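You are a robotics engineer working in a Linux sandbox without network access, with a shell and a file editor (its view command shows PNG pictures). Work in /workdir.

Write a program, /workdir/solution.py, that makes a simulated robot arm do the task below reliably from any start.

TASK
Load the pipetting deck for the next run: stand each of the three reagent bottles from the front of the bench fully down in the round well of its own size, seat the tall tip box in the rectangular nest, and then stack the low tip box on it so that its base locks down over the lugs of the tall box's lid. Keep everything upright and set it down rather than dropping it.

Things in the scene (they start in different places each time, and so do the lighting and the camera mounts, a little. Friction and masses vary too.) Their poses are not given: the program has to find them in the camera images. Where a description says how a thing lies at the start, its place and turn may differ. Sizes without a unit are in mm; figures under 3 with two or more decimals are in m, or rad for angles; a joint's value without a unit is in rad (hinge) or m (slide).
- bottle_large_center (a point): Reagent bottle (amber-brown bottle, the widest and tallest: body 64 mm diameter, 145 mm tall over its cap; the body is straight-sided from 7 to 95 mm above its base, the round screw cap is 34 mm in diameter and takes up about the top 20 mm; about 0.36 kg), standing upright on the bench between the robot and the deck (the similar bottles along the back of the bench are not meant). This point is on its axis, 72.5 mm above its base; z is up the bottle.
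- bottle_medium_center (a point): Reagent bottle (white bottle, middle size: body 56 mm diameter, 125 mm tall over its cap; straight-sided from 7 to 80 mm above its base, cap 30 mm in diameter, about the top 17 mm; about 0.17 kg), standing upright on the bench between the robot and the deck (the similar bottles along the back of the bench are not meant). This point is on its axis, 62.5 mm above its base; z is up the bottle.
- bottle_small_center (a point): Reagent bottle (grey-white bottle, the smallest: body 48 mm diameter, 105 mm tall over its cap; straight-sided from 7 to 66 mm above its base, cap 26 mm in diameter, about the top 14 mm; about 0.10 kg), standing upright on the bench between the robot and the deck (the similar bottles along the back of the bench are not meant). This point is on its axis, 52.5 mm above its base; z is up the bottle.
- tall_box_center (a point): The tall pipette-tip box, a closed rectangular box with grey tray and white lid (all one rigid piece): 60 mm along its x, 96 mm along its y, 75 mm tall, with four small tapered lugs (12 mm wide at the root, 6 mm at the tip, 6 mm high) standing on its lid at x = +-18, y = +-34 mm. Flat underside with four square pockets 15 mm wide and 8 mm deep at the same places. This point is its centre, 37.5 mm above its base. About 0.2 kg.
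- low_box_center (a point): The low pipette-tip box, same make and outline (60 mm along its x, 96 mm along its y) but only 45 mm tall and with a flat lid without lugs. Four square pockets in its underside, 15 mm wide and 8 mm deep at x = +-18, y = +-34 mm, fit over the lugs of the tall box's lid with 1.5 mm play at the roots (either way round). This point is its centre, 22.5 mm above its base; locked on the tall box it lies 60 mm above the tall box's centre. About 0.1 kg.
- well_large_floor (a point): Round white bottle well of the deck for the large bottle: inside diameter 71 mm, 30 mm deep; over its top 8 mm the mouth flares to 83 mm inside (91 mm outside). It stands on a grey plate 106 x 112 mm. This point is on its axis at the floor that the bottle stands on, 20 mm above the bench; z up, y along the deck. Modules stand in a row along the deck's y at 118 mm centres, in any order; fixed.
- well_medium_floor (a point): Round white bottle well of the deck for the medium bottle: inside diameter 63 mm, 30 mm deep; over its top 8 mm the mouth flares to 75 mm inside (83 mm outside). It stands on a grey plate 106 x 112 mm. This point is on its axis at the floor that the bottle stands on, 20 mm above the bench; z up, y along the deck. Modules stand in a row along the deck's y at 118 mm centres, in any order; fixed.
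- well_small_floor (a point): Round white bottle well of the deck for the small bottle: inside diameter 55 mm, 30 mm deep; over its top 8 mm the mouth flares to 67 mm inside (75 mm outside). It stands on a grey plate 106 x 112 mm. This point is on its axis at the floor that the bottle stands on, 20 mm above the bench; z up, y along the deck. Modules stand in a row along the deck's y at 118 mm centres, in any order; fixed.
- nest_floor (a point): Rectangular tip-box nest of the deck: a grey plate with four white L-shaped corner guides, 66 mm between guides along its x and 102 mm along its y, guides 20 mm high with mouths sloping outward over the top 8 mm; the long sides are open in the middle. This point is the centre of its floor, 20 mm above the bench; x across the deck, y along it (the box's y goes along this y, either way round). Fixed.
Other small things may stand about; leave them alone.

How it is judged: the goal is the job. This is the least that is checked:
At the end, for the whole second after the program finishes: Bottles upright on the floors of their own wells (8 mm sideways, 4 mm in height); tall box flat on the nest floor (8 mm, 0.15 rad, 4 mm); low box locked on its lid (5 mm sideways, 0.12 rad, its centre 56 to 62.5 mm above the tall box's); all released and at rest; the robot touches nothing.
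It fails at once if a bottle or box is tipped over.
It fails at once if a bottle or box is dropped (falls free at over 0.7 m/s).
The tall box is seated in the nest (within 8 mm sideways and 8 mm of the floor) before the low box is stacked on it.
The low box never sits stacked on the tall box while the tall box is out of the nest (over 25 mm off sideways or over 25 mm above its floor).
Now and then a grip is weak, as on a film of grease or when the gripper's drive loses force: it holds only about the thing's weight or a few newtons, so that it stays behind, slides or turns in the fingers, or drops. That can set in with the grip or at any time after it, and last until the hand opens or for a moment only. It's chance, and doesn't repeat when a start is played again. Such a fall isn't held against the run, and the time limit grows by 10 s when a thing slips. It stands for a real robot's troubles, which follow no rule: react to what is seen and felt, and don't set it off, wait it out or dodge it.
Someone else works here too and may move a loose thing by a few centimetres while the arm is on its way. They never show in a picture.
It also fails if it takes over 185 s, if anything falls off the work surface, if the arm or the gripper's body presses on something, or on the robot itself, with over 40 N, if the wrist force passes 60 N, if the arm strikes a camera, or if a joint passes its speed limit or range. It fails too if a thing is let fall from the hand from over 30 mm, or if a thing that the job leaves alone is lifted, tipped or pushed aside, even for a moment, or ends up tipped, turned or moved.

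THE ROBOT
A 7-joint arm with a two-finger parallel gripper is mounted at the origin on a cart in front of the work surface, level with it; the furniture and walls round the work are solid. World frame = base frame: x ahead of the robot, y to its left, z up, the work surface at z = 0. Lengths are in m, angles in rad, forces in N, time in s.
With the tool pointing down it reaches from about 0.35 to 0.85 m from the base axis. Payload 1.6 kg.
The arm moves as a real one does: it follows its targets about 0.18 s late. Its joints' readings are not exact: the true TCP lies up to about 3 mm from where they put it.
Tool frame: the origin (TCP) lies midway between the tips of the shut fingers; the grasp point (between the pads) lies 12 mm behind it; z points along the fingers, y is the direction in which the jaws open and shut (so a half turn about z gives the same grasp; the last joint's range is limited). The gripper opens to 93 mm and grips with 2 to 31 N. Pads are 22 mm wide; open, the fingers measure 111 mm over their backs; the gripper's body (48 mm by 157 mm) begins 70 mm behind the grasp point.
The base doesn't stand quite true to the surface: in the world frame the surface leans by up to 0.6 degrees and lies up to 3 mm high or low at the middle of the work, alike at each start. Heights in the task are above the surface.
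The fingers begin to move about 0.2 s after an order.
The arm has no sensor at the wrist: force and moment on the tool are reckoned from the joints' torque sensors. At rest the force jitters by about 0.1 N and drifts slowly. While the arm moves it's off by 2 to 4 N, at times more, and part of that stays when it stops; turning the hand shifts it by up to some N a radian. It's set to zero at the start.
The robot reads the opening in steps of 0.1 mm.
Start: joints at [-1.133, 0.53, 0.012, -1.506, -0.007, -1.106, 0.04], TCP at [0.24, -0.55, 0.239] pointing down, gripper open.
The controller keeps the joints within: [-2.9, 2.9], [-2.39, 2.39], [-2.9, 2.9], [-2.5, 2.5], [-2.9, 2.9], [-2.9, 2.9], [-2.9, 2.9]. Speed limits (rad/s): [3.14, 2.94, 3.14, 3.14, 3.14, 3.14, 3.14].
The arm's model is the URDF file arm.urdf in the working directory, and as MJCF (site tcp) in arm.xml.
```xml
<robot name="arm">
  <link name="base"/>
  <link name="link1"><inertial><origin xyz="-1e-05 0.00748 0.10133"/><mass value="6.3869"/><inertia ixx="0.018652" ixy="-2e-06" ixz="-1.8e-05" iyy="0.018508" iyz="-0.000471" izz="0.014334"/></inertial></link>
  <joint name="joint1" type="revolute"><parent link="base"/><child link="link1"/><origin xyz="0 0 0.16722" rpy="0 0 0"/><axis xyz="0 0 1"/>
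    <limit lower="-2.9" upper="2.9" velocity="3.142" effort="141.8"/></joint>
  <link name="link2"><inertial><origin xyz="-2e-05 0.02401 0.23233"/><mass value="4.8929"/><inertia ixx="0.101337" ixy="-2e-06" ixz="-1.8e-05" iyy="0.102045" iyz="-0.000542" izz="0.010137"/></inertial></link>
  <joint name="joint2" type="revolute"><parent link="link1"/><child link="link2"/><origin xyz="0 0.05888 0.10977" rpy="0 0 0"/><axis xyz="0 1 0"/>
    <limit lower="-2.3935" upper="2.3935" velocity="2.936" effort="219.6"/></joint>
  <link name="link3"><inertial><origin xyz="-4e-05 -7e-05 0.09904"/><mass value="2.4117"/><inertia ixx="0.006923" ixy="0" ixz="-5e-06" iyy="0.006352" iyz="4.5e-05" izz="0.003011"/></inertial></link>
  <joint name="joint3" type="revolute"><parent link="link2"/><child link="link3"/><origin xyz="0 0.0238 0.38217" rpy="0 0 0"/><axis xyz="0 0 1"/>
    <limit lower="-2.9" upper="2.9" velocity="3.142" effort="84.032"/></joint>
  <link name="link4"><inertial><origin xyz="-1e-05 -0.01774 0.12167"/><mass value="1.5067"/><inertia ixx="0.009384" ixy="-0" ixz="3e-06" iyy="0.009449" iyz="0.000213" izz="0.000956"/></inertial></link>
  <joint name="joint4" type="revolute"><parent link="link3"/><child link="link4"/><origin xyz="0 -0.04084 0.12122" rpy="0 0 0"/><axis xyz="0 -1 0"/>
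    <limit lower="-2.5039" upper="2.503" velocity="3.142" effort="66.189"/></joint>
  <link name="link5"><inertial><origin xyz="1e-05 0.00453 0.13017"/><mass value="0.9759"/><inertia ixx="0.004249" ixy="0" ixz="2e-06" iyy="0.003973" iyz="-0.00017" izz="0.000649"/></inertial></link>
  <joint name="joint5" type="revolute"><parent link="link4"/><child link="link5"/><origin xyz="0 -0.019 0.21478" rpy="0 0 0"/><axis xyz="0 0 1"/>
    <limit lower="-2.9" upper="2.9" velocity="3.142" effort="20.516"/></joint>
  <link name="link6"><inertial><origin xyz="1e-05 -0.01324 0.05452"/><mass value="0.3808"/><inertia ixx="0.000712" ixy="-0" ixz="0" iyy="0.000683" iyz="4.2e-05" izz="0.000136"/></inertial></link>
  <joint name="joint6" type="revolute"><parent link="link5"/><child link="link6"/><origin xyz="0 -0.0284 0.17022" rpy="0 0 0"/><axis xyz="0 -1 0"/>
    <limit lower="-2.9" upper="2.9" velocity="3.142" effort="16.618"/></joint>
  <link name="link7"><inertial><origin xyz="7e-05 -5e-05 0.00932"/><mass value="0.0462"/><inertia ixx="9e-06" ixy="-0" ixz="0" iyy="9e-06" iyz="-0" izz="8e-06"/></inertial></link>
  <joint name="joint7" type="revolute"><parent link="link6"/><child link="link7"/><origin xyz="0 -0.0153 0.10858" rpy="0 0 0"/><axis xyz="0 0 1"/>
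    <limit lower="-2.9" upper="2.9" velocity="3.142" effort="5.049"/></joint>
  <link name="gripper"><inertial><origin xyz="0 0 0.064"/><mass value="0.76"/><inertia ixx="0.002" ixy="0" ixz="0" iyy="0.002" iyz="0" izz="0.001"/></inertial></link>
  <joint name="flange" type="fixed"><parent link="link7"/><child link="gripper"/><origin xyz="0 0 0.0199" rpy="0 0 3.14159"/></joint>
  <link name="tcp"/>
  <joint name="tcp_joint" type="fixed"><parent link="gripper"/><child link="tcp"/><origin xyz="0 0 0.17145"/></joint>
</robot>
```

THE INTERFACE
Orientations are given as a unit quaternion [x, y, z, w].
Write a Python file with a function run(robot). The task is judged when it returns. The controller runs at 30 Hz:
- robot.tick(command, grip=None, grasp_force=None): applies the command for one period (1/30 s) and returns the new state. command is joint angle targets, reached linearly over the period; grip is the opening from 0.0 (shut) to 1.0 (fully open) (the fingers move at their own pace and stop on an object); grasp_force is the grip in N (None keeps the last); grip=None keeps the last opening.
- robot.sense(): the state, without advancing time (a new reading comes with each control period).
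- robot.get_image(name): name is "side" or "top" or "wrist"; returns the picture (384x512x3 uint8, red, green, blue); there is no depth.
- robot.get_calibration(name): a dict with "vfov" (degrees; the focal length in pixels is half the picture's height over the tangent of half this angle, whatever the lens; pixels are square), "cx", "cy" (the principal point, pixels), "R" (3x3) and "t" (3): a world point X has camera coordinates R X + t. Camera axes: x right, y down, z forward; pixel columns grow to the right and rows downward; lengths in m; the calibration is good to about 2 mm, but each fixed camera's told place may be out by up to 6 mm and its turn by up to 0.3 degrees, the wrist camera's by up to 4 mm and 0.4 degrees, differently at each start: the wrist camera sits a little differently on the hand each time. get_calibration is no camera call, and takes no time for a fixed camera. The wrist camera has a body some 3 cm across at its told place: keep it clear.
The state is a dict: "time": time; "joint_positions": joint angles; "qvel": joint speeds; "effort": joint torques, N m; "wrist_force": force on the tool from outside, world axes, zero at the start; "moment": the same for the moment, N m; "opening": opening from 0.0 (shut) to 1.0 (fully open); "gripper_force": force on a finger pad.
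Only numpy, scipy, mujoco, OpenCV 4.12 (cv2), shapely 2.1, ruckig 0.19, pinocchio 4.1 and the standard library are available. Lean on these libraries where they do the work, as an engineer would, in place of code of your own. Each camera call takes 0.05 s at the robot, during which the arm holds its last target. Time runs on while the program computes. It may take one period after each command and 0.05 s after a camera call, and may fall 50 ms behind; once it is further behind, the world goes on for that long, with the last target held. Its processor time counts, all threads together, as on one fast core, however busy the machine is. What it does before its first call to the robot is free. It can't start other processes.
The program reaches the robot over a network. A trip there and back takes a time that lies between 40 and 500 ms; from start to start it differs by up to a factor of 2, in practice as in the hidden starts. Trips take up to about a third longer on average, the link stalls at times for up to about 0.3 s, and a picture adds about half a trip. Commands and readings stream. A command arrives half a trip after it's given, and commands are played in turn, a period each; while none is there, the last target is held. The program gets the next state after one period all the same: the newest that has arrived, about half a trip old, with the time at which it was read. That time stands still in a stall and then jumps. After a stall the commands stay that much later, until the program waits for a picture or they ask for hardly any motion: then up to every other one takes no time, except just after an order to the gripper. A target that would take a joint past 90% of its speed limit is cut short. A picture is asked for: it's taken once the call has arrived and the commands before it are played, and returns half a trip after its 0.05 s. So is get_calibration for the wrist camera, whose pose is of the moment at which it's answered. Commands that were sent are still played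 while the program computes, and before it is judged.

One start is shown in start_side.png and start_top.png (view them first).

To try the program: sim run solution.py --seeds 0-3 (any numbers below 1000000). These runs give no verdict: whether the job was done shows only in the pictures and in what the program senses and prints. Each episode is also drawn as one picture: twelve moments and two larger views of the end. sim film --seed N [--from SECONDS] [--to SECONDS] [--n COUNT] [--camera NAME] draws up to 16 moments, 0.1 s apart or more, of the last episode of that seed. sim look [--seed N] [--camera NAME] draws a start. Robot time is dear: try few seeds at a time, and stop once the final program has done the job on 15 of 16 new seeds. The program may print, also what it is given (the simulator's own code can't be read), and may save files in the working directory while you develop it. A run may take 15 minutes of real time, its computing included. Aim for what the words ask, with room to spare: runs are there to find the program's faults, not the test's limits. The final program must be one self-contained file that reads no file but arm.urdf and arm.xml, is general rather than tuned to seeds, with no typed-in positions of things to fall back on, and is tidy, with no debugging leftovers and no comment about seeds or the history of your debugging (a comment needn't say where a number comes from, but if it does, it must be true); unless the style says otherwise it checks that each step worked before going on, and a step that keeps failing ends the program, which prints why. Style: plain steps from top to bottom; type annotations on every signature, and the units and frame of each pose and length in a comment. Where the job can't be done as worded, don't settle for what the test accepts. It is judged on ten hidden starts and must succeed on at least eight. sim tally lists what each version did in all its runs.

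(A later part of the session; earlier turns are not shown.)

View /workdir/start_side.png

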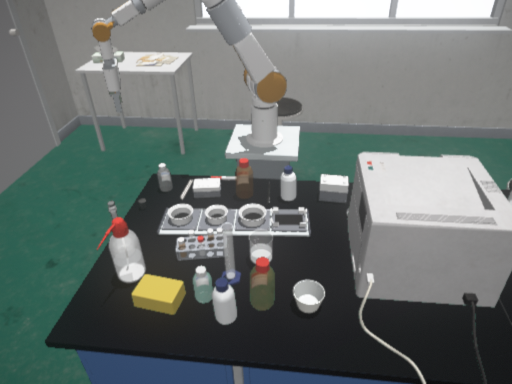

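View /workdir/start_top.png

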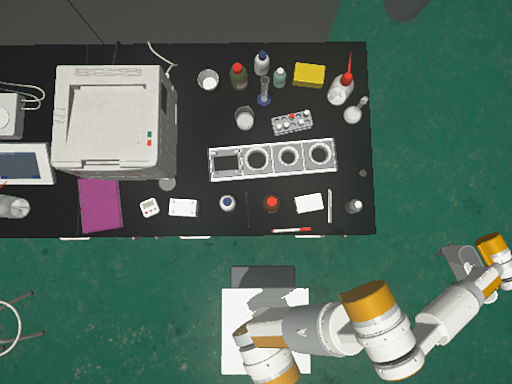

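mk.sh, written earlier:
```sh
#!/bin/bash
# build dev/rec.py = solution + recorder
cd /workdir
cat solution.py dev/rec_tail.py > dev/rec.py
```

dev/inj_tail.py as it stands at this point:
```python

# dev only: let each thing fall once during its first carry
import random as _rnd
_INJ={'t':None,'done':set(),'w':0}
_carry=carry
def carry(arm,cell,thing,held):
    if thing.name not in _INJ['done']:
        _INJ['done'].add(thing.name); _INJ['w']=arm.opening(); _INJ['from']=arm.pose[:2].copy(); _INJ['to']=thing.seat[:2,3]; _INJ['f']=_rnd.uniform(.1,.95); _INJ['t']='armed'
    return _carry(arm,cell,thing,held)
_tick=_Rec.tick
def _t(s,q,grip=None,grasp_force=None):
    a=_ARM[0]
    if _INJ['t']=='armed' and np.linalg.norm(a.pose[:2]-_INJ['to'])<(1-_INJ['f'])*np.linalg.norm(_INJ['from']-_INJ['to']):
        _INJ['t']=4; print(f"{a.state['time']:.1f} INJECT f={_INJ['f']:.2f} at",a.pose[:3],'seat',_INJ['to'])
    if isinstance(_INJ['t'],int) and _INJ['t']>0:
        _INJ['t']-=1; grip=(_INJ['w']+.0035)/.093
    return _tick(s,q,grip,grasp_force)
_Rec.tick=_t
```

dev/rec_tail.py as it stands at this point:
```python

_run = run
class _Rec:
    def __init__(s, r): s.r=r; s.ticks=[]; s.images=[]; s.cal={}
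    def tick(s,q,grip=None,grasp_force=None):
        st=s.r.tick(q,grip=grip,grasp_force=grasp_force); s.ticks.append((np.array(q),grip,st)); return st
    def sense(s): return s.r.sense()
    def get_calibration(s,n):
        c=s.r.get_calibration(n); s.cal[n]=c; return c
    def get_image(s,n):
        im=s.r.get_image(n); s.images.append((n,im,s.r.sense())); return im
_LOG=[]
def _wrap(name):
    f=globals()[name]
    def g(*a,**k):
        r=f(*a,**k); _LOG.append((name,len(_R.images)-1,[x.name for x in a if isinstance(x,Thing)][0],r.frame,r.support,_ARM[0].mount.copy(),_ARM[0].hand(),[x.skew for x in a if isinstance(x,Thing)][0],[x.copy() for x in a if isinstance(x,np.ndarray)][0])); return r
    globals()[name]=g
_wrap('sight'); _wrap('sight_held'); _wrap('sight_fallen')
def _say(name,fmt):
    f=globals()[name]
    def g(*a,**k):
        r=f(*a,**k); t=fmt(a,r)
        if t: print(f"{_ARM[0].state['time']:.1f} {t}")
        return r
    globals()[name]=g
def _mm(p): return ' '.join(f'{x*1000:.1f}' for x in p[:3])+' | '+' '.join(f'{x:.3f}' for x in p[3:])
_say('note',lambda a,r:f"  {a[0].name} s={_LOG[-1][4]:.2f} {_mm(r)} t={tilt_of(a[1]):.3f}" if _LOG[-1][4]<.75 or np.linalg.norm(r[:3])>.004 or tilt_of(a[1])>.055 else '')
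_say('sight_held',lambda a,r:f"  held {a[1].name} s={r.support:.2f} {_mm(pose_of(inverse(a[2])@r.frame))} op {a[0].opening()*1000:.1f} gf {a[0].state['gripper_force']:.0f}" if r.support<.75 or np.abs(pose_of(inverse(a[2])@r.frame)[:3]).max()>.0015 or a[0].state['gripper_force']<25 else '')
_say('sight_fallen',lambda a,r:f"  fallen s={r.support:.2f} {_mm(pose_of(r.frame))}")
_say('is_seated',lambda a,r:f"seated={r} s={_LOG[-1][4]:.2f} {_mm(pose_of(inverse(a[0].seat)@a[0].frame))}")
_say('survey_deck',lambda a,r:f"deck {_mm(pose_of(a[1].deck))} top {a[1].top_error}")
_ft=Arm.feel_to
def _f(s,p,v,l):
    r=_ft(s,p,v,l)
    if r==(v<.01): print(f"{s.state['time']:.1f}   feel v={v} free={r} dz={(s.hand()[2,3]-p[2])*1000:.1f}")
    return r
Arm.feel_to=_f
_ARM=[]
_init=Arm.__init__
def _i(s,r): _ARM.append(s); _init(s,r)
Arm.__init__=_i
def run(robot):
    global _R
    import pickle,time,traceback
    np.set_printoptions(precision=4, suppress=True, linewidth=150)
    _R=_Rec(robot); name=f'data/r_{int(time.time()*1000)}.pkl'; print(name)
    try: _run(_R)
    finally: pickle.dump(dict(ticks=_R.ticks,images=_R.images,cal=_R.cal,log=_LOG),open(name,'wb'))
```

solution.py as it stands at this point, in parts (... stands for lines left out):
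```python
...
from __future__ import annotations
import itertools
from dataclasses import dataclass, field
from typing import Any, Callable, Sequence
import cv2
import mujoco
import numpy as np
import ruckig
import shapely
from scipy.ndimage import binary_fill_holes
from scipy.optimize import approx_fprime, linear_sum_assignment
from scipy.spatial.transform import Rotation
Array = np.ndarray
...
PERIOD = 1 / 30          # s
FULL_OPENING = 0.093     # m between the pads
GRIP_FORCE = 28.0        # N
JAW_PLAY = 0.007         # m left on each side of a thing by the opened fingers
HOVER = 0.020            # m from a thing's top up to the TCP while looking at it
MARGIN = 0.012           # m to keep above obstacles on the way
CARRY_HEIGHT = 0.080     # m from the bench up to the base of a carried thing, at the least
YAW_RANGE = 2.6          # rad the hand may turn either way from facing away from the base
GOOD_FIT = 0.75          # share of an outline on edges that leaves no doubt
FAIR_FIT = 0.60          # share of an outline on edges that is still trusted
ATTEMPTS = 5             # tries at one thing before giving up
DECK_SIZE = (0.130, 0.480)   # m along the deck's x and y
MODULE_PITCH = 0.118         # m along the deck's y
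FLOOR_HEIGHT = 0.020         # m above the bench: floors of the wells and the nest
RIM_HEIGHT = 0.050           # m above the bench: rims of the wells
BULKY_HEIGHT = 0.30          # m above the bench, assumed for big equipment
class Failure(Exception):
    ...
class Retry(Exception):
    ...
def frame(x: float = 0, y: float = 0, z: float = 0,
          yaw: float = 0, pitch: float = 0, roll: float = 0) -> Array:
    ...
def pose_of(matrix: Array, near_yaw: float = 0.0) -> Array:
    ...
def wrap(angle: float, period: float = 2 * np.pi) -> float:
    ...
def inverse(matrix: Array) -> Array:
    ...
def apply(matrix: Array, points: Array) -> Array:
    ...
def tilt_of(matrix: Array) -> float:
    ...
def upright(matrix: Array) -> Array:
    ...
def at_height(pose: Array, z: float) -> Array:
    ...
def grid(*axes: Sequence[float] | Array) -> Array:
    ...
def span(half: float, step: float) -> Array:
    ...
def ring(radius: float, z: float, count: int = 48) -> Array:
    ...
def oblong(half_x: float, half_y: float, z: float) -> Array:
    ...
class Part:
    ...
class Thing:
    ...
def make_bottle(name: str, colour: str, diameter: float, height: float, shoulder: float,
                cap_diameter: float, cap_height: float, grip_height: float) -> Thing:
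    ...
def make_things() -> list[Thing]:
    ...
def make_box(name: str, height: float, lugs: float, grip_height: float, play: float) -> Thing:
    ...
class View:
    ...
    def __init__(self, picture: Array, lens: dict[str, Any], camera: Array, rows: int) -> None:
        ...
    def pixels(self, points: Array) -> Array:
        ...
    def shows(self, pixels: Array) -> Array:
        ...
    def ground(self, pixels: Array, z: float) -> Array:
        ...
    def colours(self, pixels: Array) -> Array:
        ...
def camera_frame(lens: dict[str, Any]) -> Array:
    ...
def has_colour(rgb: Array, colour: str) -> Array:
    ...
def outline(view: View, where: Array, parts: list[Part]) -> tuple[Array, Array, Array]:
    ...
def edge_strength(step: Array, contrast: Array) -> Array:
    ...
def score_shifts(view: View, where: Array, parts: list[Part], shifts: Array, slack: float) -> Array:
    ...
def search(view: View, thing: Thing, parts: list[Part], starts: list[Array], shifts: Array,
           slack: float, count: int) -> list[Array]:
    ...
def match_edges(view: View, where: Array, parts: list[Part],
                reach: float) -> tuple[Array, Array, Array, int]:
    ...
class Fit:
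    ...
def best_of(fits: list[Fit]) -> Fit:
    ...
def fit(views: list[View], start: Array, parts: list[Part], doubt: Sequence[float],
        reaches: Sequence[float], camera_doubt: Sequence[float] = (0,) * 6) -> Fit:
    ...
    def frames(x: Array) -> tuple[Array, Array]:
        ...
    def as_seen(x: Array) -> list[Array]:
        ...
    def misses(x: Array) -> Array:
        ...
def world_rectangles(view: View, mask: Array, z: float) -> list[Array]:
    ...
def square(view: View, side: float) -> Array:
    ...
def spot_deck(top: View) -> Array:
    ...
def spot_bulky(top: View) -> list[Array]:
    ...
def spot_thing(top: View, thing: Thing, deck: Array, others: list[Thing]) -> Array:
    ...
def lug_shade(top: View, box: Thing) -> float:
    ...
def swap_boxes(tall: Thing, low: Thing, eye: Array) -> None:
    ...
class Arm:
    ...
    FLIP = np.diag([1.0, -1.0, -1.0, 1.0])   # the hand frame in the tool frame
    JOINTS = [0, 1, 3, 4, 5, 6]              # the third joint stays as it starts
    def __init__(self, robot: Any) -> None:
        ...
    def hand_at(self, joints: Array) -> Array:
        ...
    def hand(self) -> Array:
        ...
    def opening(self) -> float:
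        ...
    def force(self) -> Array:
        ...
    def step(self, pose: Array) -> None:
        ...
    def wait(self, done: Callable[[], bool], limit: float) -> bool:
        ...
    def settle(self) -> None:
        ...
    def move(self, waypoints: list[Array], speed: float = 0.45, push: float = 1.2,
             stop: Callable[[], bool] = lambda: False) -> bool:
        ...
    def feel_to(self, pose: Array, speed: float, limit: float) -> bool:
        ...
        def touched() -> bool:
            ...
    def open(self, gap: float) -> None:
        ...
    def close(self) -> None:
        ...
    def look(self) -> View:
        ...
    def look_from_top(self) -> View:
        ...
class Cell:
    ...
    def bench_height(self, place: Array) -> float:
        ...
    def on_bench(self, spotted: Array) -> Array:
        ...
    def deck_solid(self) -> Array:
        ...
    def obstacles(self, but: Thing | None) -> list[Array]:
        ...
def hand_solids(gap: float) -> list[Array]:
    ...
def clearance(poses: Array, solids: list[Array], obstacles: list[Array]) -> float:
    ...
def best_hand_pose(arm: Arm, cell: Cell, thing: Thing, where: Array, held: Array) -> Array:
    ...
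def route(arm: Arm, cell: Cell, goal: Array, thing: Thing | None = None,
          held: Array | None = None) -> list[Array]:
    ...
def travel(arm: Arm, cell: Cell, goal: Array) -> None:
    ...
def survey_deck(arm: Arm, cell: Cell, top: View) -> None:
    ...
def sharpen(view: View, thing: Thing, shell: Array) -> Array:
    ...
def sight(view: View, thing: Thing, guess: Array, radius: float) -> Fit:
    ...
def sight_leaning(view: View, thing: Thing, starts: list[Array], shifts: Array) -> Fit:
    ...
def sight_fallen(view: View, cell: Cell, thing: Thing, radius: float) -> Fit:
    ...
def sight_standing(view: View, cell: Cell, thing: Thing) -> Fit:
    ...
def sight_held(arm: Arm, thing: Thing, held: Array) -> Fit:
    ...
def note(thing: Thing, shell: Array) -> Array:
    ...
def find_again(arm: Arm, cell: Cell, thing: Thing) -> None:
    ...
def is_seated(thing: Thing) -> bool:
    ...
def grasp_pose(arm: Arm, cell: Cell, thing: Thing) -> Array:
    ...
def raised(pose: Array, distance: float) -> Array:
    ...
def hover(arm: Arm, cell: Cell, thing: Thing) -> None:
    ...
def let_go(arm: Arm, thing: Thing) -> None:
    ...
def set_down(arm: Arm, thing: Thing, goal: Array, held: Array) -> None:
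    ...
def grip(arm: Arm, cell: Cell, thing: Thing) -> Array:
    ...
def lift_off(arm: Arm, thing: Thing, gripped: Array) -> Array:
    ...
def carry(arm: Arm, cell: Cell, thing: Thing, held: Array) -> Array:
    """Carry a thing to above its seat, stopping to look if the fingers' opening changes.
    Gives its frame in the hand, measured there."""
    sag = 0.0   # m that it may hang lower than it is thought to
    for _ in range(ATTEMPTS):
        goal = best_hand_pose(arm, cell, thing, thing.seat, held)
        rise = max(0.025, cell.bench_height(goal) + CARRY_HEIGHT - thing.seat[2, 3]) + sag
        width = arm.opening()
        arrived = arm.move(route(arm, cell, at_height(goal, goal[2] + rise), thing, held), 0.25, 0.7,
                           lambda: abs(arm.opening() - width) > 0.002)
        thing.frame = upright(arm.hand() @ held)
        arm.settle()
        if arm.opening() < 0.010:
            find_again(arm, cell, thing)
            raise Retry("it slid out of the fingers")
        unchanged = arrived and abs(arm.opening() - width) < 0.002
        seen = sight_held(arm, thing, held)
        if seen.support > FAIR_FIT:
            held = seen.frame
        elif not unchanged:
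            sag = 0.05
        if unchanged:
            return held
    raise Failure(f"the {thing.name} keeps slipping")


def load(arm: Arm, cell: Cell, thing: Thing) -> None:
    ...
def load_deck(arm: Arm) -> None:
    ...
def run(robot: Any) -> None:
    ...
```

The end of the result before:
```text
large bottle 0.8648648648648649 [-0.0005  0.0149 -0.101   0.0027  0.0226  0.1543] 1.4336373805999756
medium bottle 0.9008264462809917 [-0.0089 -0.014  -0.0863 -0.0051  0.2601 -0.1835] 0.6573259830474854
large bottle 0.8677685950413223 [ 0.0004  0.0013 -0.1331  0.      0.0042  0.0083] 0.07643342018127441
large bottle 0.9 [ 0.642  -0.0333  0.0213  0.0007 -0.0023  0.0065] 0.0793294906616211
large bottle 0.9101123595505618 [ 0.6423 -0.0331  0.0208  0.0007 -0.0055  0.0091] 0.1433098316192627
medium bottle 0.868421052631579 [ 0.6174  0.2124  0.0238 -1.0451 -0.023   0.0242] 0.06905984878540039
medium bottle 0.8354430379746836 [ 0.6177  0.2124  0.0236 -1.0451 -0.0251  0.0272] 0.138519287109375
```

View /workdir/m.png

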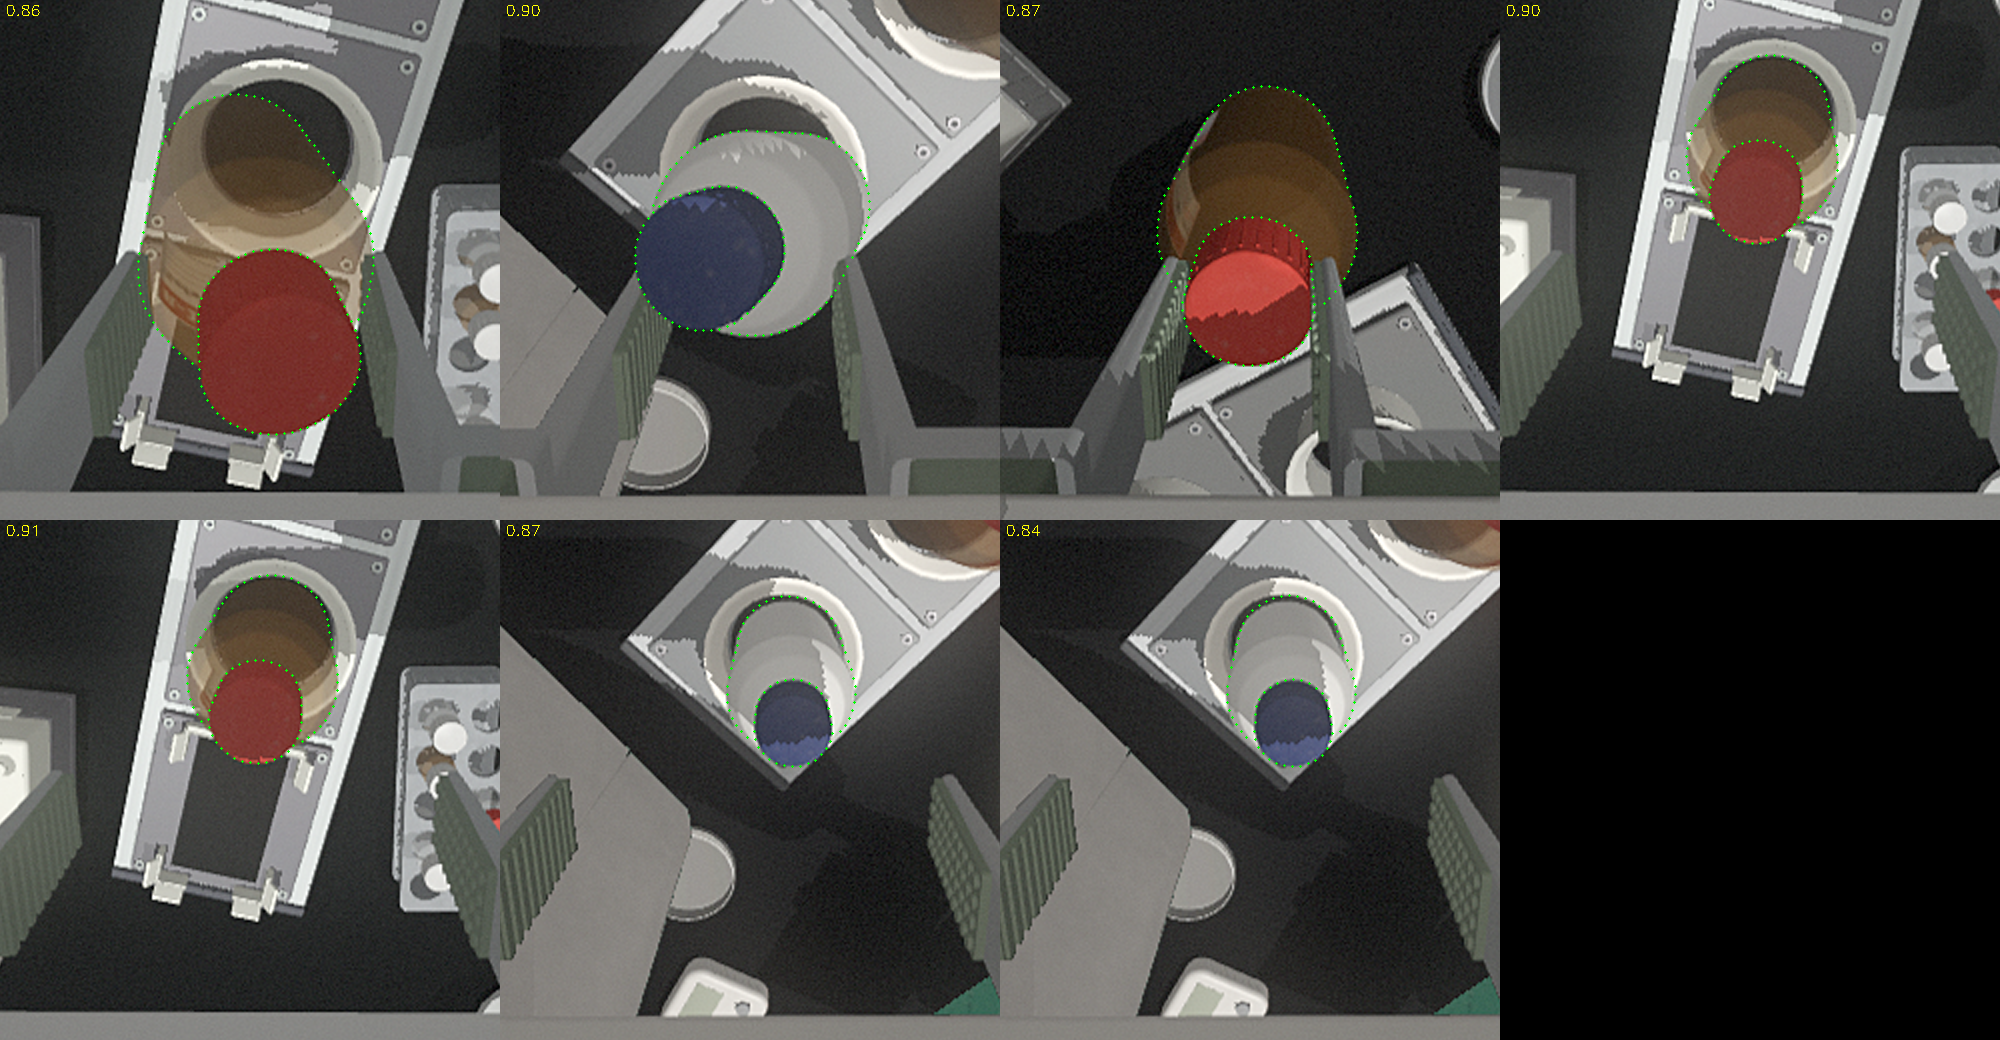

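```bash
cd /workdir; python - <<'E'
s=open('solution.py').read()
s=s.replace('''        if seen.support > FAIR_FIT:
            held = seen.frame
        elif not unchanged:
            sag = 0.05
        if unchanged:
            return held
''','''        if seen.support > FAIR_FIT:
            held = seen.frame
        if unchanged or np.linalg.norm((arm.hand() @ held - thing.seat)[:2, 3]) < 0.02:
            return held
        sag = 0.0 if seen.support > FAIR_FIT else 0.05
''')
open('solution.py','w').write(s)
s=open('dev/inj_tail.py').read()
s=s.replace("if thing.name not in _INJ['done']:","if thing.is_box and thing.name not in _INJ['done']:").replace("uniform(.1,.95)","uniform(.2,.95)")
open('dev/inj_tail.py','w').write(s)
s=open('dev/rec_tail.py').read()
s=s.replace('''_say('is_seated',lambda a,r:f"seated={r} s={_LOG[-1][4]:.2f} {_mm(pose_of(inverse(a[0].seat)@a[0].frame))}")''','''_say('hover',lambda a,r:f"hover {a[2].name} s={_LAST[0]:.2f} {_mm(pose_of(inverse(a[2].seat)@a[2].frame))}" if np.linalg.norm((a[2].seat-a[2].frame)[:2,3])<.07 else '')
_LAST=[0]
def _keep(a,r): _LAST[0]=r.support
_say('sight_standing',_keep)''')
open('dev/rec_tail.py','w').write(s)
E
dev/mk.sh; cat dev/rec.py dev/inj_tail.py > dev/inj.py; sim run dev/inj.py --seeds 15-18 | grep -v "bottle: seated$"
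```

```text
seed 15: stopped at 70.33 s: the program stopped with an error, or used up its computing time (70.33 s, 2.96 s of it while the program computed)
  peaks (forces smoothed over 0.04 s; joint_speed as a share of its limit): {'wrist_N': 10.03, 'joint_speed': 0.53}
  printed:
    Traceback (most recent call last):
      File "/workdir/dev/inj.py", line 1032, in run
        try: _run(_R)
             ~~~~^^^^
      File "/workdir/dev/inj.py", line 979, in run
        load_deck(Arm(robot))
        ~~~~~~~~~^^^^^^^^^^^^
      File "/workdir/dev/inj.py", line 970, in load_deck
        load(arm, cell, thing)
        ~~~~^^^^^^^^^^^^^^^^^^
      File "/workdir/dev/inj.py", line 942, in load
        held = carry(arm, cell, thing, held)
      File "/workdir/dev/inj.py", line 1042, in carry
        return _carry(arm,cell,thing,held)
      File "/workdir/dev/inj.py", line 923, in carry
        find_again(arm, cell, thing)
        ~~~~~~~~~~^^^^^^^^^^^^^^^^^^
      File "/workdir/dev/inj.py", line 808, in find_again
        seen = sight_fallen(arm.look(), cell, thing, 0.10)
      File "/workdir/dev/inj.py", line 1004, in g
        r=f(*a,**k); t=fmt(a,r)
      File "/workdir/dev/inj.py", line 998, in g
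        r=f(*a,**k); _LOG.append((name,len(_R.images)-1,[x.name for x in a if isinstance(x,Thing)][0],r.frame,r.support,_ARM[0].mount.copy(),_ARM[0].hand(),[x.skew for x in a if isinstance(x,Thing)][0],[x.copy() for x in a if isinstance(x,np.ndarray)][0])); return r
                                                                                                                                                                                                          ~~~~~~~~~~~~~~~~~~~~~~~~~~~~~~~~~~~~~~~~~~~~~~~~~^^^
    IndexError: list index out of range
    data/r_1799224541721.pkl
    10.4 deck 618.1 27.1 3.4 | -0.081 0.003 0.003 top [ 0.0007 -0.0045 -0.    ]
    27.2 hover large bottle s=0.89 0.3 0.3 -1.9 | -1.489 0.000 0.000
    44.5 hover medium bottle s=0.95 -0.9 -0.2 -0.0 | -0.704 0.000 0.000
    46.5   small bottle s=0.98 -4.0 0.5 -0.4 | 0.000 0.000 0.000 t=0.029
    59.0 hover small bottle s=0.84 -0.7 -0.2 -0.1 | -1.490 0.000 0.000
    61.9   tall box s=0.60 0.5 1.0 0.2 | 0.017 0.000 0.000 t=0.005
    67.4 INJECT f=0.31 at [0.4719 0.0443 0.1258] seat [ 0.6133 -0.0318]
seed 16: stopped at 66.68 s: the program stopped with an error, or used up its computing time (66.68 s, 2.8 s of it while the program computed)
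  peaks (forces smoothed over 0.04 s; joint_speed as a share of its limit): {'wrist_N': 15.08, 'joint_speed': 0.72}; upsets: ['bottle_large was moved 20 mm at 5.8 s']
  printed:
    Traceback (most recent call last):
      File "/workdir/dev/inj.py", line 1032, in run
        try: _run(_R)
             ~~~~^^^^
      File "/workdir/dev/inj.py", line 979, in run
        load_deck(Arm(robot))
        ~~~~~~~~~^^^^^^^^^^^^
      File "/workdir/dev/inj.py", line 970, in load_deck
        load(arm, cell, thing)
        ~~~~^^^^^^^^^^^^^^^^^^
      File "/workdir/dev/inj.py", line 942, in load
        held = carry(arm, cell, thing, held)
      File "/workdir/dev/inj.py", line 1042, in carry
        return _carry(arm,cell,thing,held)
      File "/workdir/dev/inj.py", line 923, in carry
        find_again(arm, cell, thing)
        ~~~~~~~~~~^^^^^^^^^^^^^^^^^^
      File "/workdir/dev/inj.py", line 808, in find_again
        seen = sight_fallen(arm.look(), cell, thing, 0.10)
      File "/workdir/dev/inj.py", line 1004, in g
        r=f(*a,**k); t=fmt(a,r)
      File "/workdir/dev/inj.py", line 998, in g
        r=f(*a,**k); _LOG.append((name,len(_R.images)-1,[x.name for x in a if isinstance(x,Thing)][0],r.frame,r.support,_ARM[0].mount.copy(),_ARM[0].hand(),[x.skew for x in a if isinstance(x,Thing)][0],[x.copy() for x in a if isinstance(x,np.ndarray)][0])); return r
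                                                                                                                                                                                                          ~~~~~~~~~~~~~~~~~~~~~~~~~~~~~~~~~~~~~~~~~~~~~~~~~^^^
    IndexError: list index out of range
    data/r_1799224542444.pkl
    9.9 deck 639.3 11.4 3.4 | -0.020 0.002 0.004 top [0.0027 0.0035 0.    ]
    11.9   large bottle s=0.99 19.0 -4.2 -2.3 | 0.000 0.000 0.000 t=0.010
    25.5 hover large bottle s=0.95 0.6 -0.2 -0.4 | -1.551 0.000 0.000
    41.0 hover medium bottle s=0.90 -0.7 -0.1 -1.2 | -1.551 0.000 0.000
    55.9 hover small bottle s=0.80 -0.5 0.2 -1.6 | -1.551 0.000 0.000
    58.3   tall box s=0.61 0.9 -0.6 0.3 | -0.008 0.000 0.000 t=0.004
    63.7 INJECT f=0.39 at [0.4827 0.1697 0.1258] seat [0.6405 0.0703]
seed 17: stopped at 68.14 s: the program stopped with an error, or used up its computing time (68.14 s, 2.9 s of it while the program computed)
  peaks (forces smoothed over 0.04 s; joint_speed as a share of its limit): {'wrist_N': 15.38, 'joint_speed': 0.64}
  printed:
    Traceback (most recent call last):
      File "/workdir/dev/inj.py", line 1032, in run
        try: _run(_R)
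             ~~~~^^^^
      File "/workdir/dev/inj.py", line 979, in run
        load_deck(Arm(robot))
        ~~~~~~~~~^^^^^^^^^^^^
      File "/workdir/dev/inj.py", line 970, in load_deck
        load(arm, cell, thing)
        ~~~~^^^^^^^^^^^^^^^^^^
      File "/workdir/dev/inj.py", line 942, in load
        held = carry(arm, cell, thing, held)
      File "/workdir/dev/inj.py", line 1042, in carry
        return _carry(arm,cell,thing,held)
      File "/workdir/dev/inj.py", line 923, in carry
        find_again(arm, cell, thing)
        ~~~~~~~~~~^^^^^^^^^^^^^^^^^^
      File "/workdir/dev/inj.py", line 808, in find_again
        seen = sight_fallen(arm.look(), cell, thing, 0.10)
      File "/workdir/dev/inj.py", line 1004, in g
        r=f(*a,**k); t=fmt(a,r)
      File "/workdir/dev/inj.py", line 998, in g
        r=f(*a,**k); _LOG.append((name,len(_R.images)-1,[x.name for x in a if isinstance(x,Thing)][0],r.frame,r.support,_ARM[0].mount.copy(),_ARM[0].hand(),[x.skew for x in a if isinstance(x,Thing)][0],[x.copy() for x in a if isinstance(x,np.ndarray)][0])); return r
                                                                                                                                                                                                          ~~~~~~~~~~~~~~~~~~~~~~~~~~~~~~~~~~~~~~~~~~~~~~~~~^^^
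    IndexError: list index out of range
    data/r_1799224541300.pkl
    9.8 deck 617.0 -8.1 3.7 | -0.015 0.001 0.004 top [ 0.0056 -0.0044 -0.    ]
    25.8 hover large bottle s=0.91 0.5 -0.2 -1.1 | -1.556 0.000 0.000
    42.2 hover medium bottle s=0.92 -0.4 -0.4 -1.0 | -2.341 0.000 0.000
    57.1 hover small bottle s=0.78 0.1 -0.5 -1.3 | -1.556 0.000 0.000
    59.5   tall box s=0.53 0.2 0.4 0.1 | 0.024 0.000 0.000 t=0.003
    65.5 INJECT f=0.79 at [0.5884 0.1668 0.1266] seat [0.6197 0.1688]
seed 18: stopped at 75.95 s: the program stopped with an error, or used up its computing time (75.95 s, 3.09 s of it while the program computed)
  peaks (forces smoothed over 0.04 s; joint_speed as a share of its limit): {'wrist_N': 12.28, 'joint_speed': 0.62}; upsets: ['bottle_large was moved 35 mm at 11.5 s']
  printed:
    Traceback (most recent call last):
      File "/workdir/dev/inj.py", line 1032, in run
        try: _run(_R)
             ~~~~^^^^
      File "/workdir/dev/inj.py", line 979, in run
        load_deck(Arm(robot))
        ~~~~~~~~~^^^^^^^^^^^^
      File "/workdir/dev/inj.py", line 970, in load_deck
        load(arm, cell, thing)
        ~~~~^^^^^^^^^^^^^^^^^^
      File "/workdir/dev/inj.py", line 942, in load
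        held = carry(arm, cell, thing, held)
      File "/workdir/dev/inj.py", line 1042, in carry
        return _carry(arm,cell,thing,held)
      File "/workdir/dev/inj.py", line 923, in carry
        find_again(arm, cell, thing)
        ~~~~~~~~~~^^^^^^^^^^^^^^^^^^
      File "/workdir/dev/inj.py", line 808, in find_again
        seen = sight_fallen(arm.look(), cell, thing, 0.10)
      File "/workdir/dev/inj.py", line 1004, in g
        r=f(*a,**k); t=fmt(a,r)
      File "/workdir/dev/inj.py", line 998, in g
        r=f(*a,**k); _LOG.append((name,len(_R.images)-1,[x.name for x in a if isinstance(x,Thing)][0],r.frame,r.support,_ARM[0].mount.copy(),_ARM[0].hand(),[x.skew for x in a if isinstance(x,Thing)][0],[x.copy() for x in a if isinstance(x,np.ndarray)][0])); return r
                                                                                                                                                                                                          ~~~~~~~~~~~~~~~~~~~~~~~~~~~~~~~~~~~~~~~~~~~~~~~~~^^^
    IndexError: list index out of range
    data/r_1799224543340.pkl
    10.3 deck 631.3 -11.2 4.0 | -0.079 0.002 0.006 top [-0.0004 -0.0071 -0.    ]
    12.4   large bottle s=0.99 27.6 17.0 -1.7 | 0.000 0.000 0.000 t=0.013
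    17.8   held large bottle s=0.99 0.3 -0.5 -12.4 | 0.000 -0.007 0.000 op 61.7 gf 28
    large bottle: the grip is weak
    34.0 hover large bottle s=0.93 0.6 0.8 -0.9 | -1.492 0.000 0.000
    48.7 hover medium bottle s=0.85 -0.8 0.6 -1.3 | -1.492 0.000 0.000
    63.9 hover small bottle s=0.85 0.2 0.4 -0.1 | -1.492 0.000 0.000
    66.9   tall box s=0.58 -1.8 2.4 0.3 | -0.026 0.000 0.000 t=0.001
    72.8 INJECT f=0.30 at [0.474  0.1667 0.1258] seat [ 0.6267 -0.0701]
seed 15 drawn, picture: /workdir/pics/film_23_15.png
seed 16 drawn, picture: /workdir/pics/film_23_16.png
seed 17 drawn, picture: /workdir/pics/film_23_17.png
seed 18 drawn, picture: /workdir/pics/film_23_18.png
4 run
```

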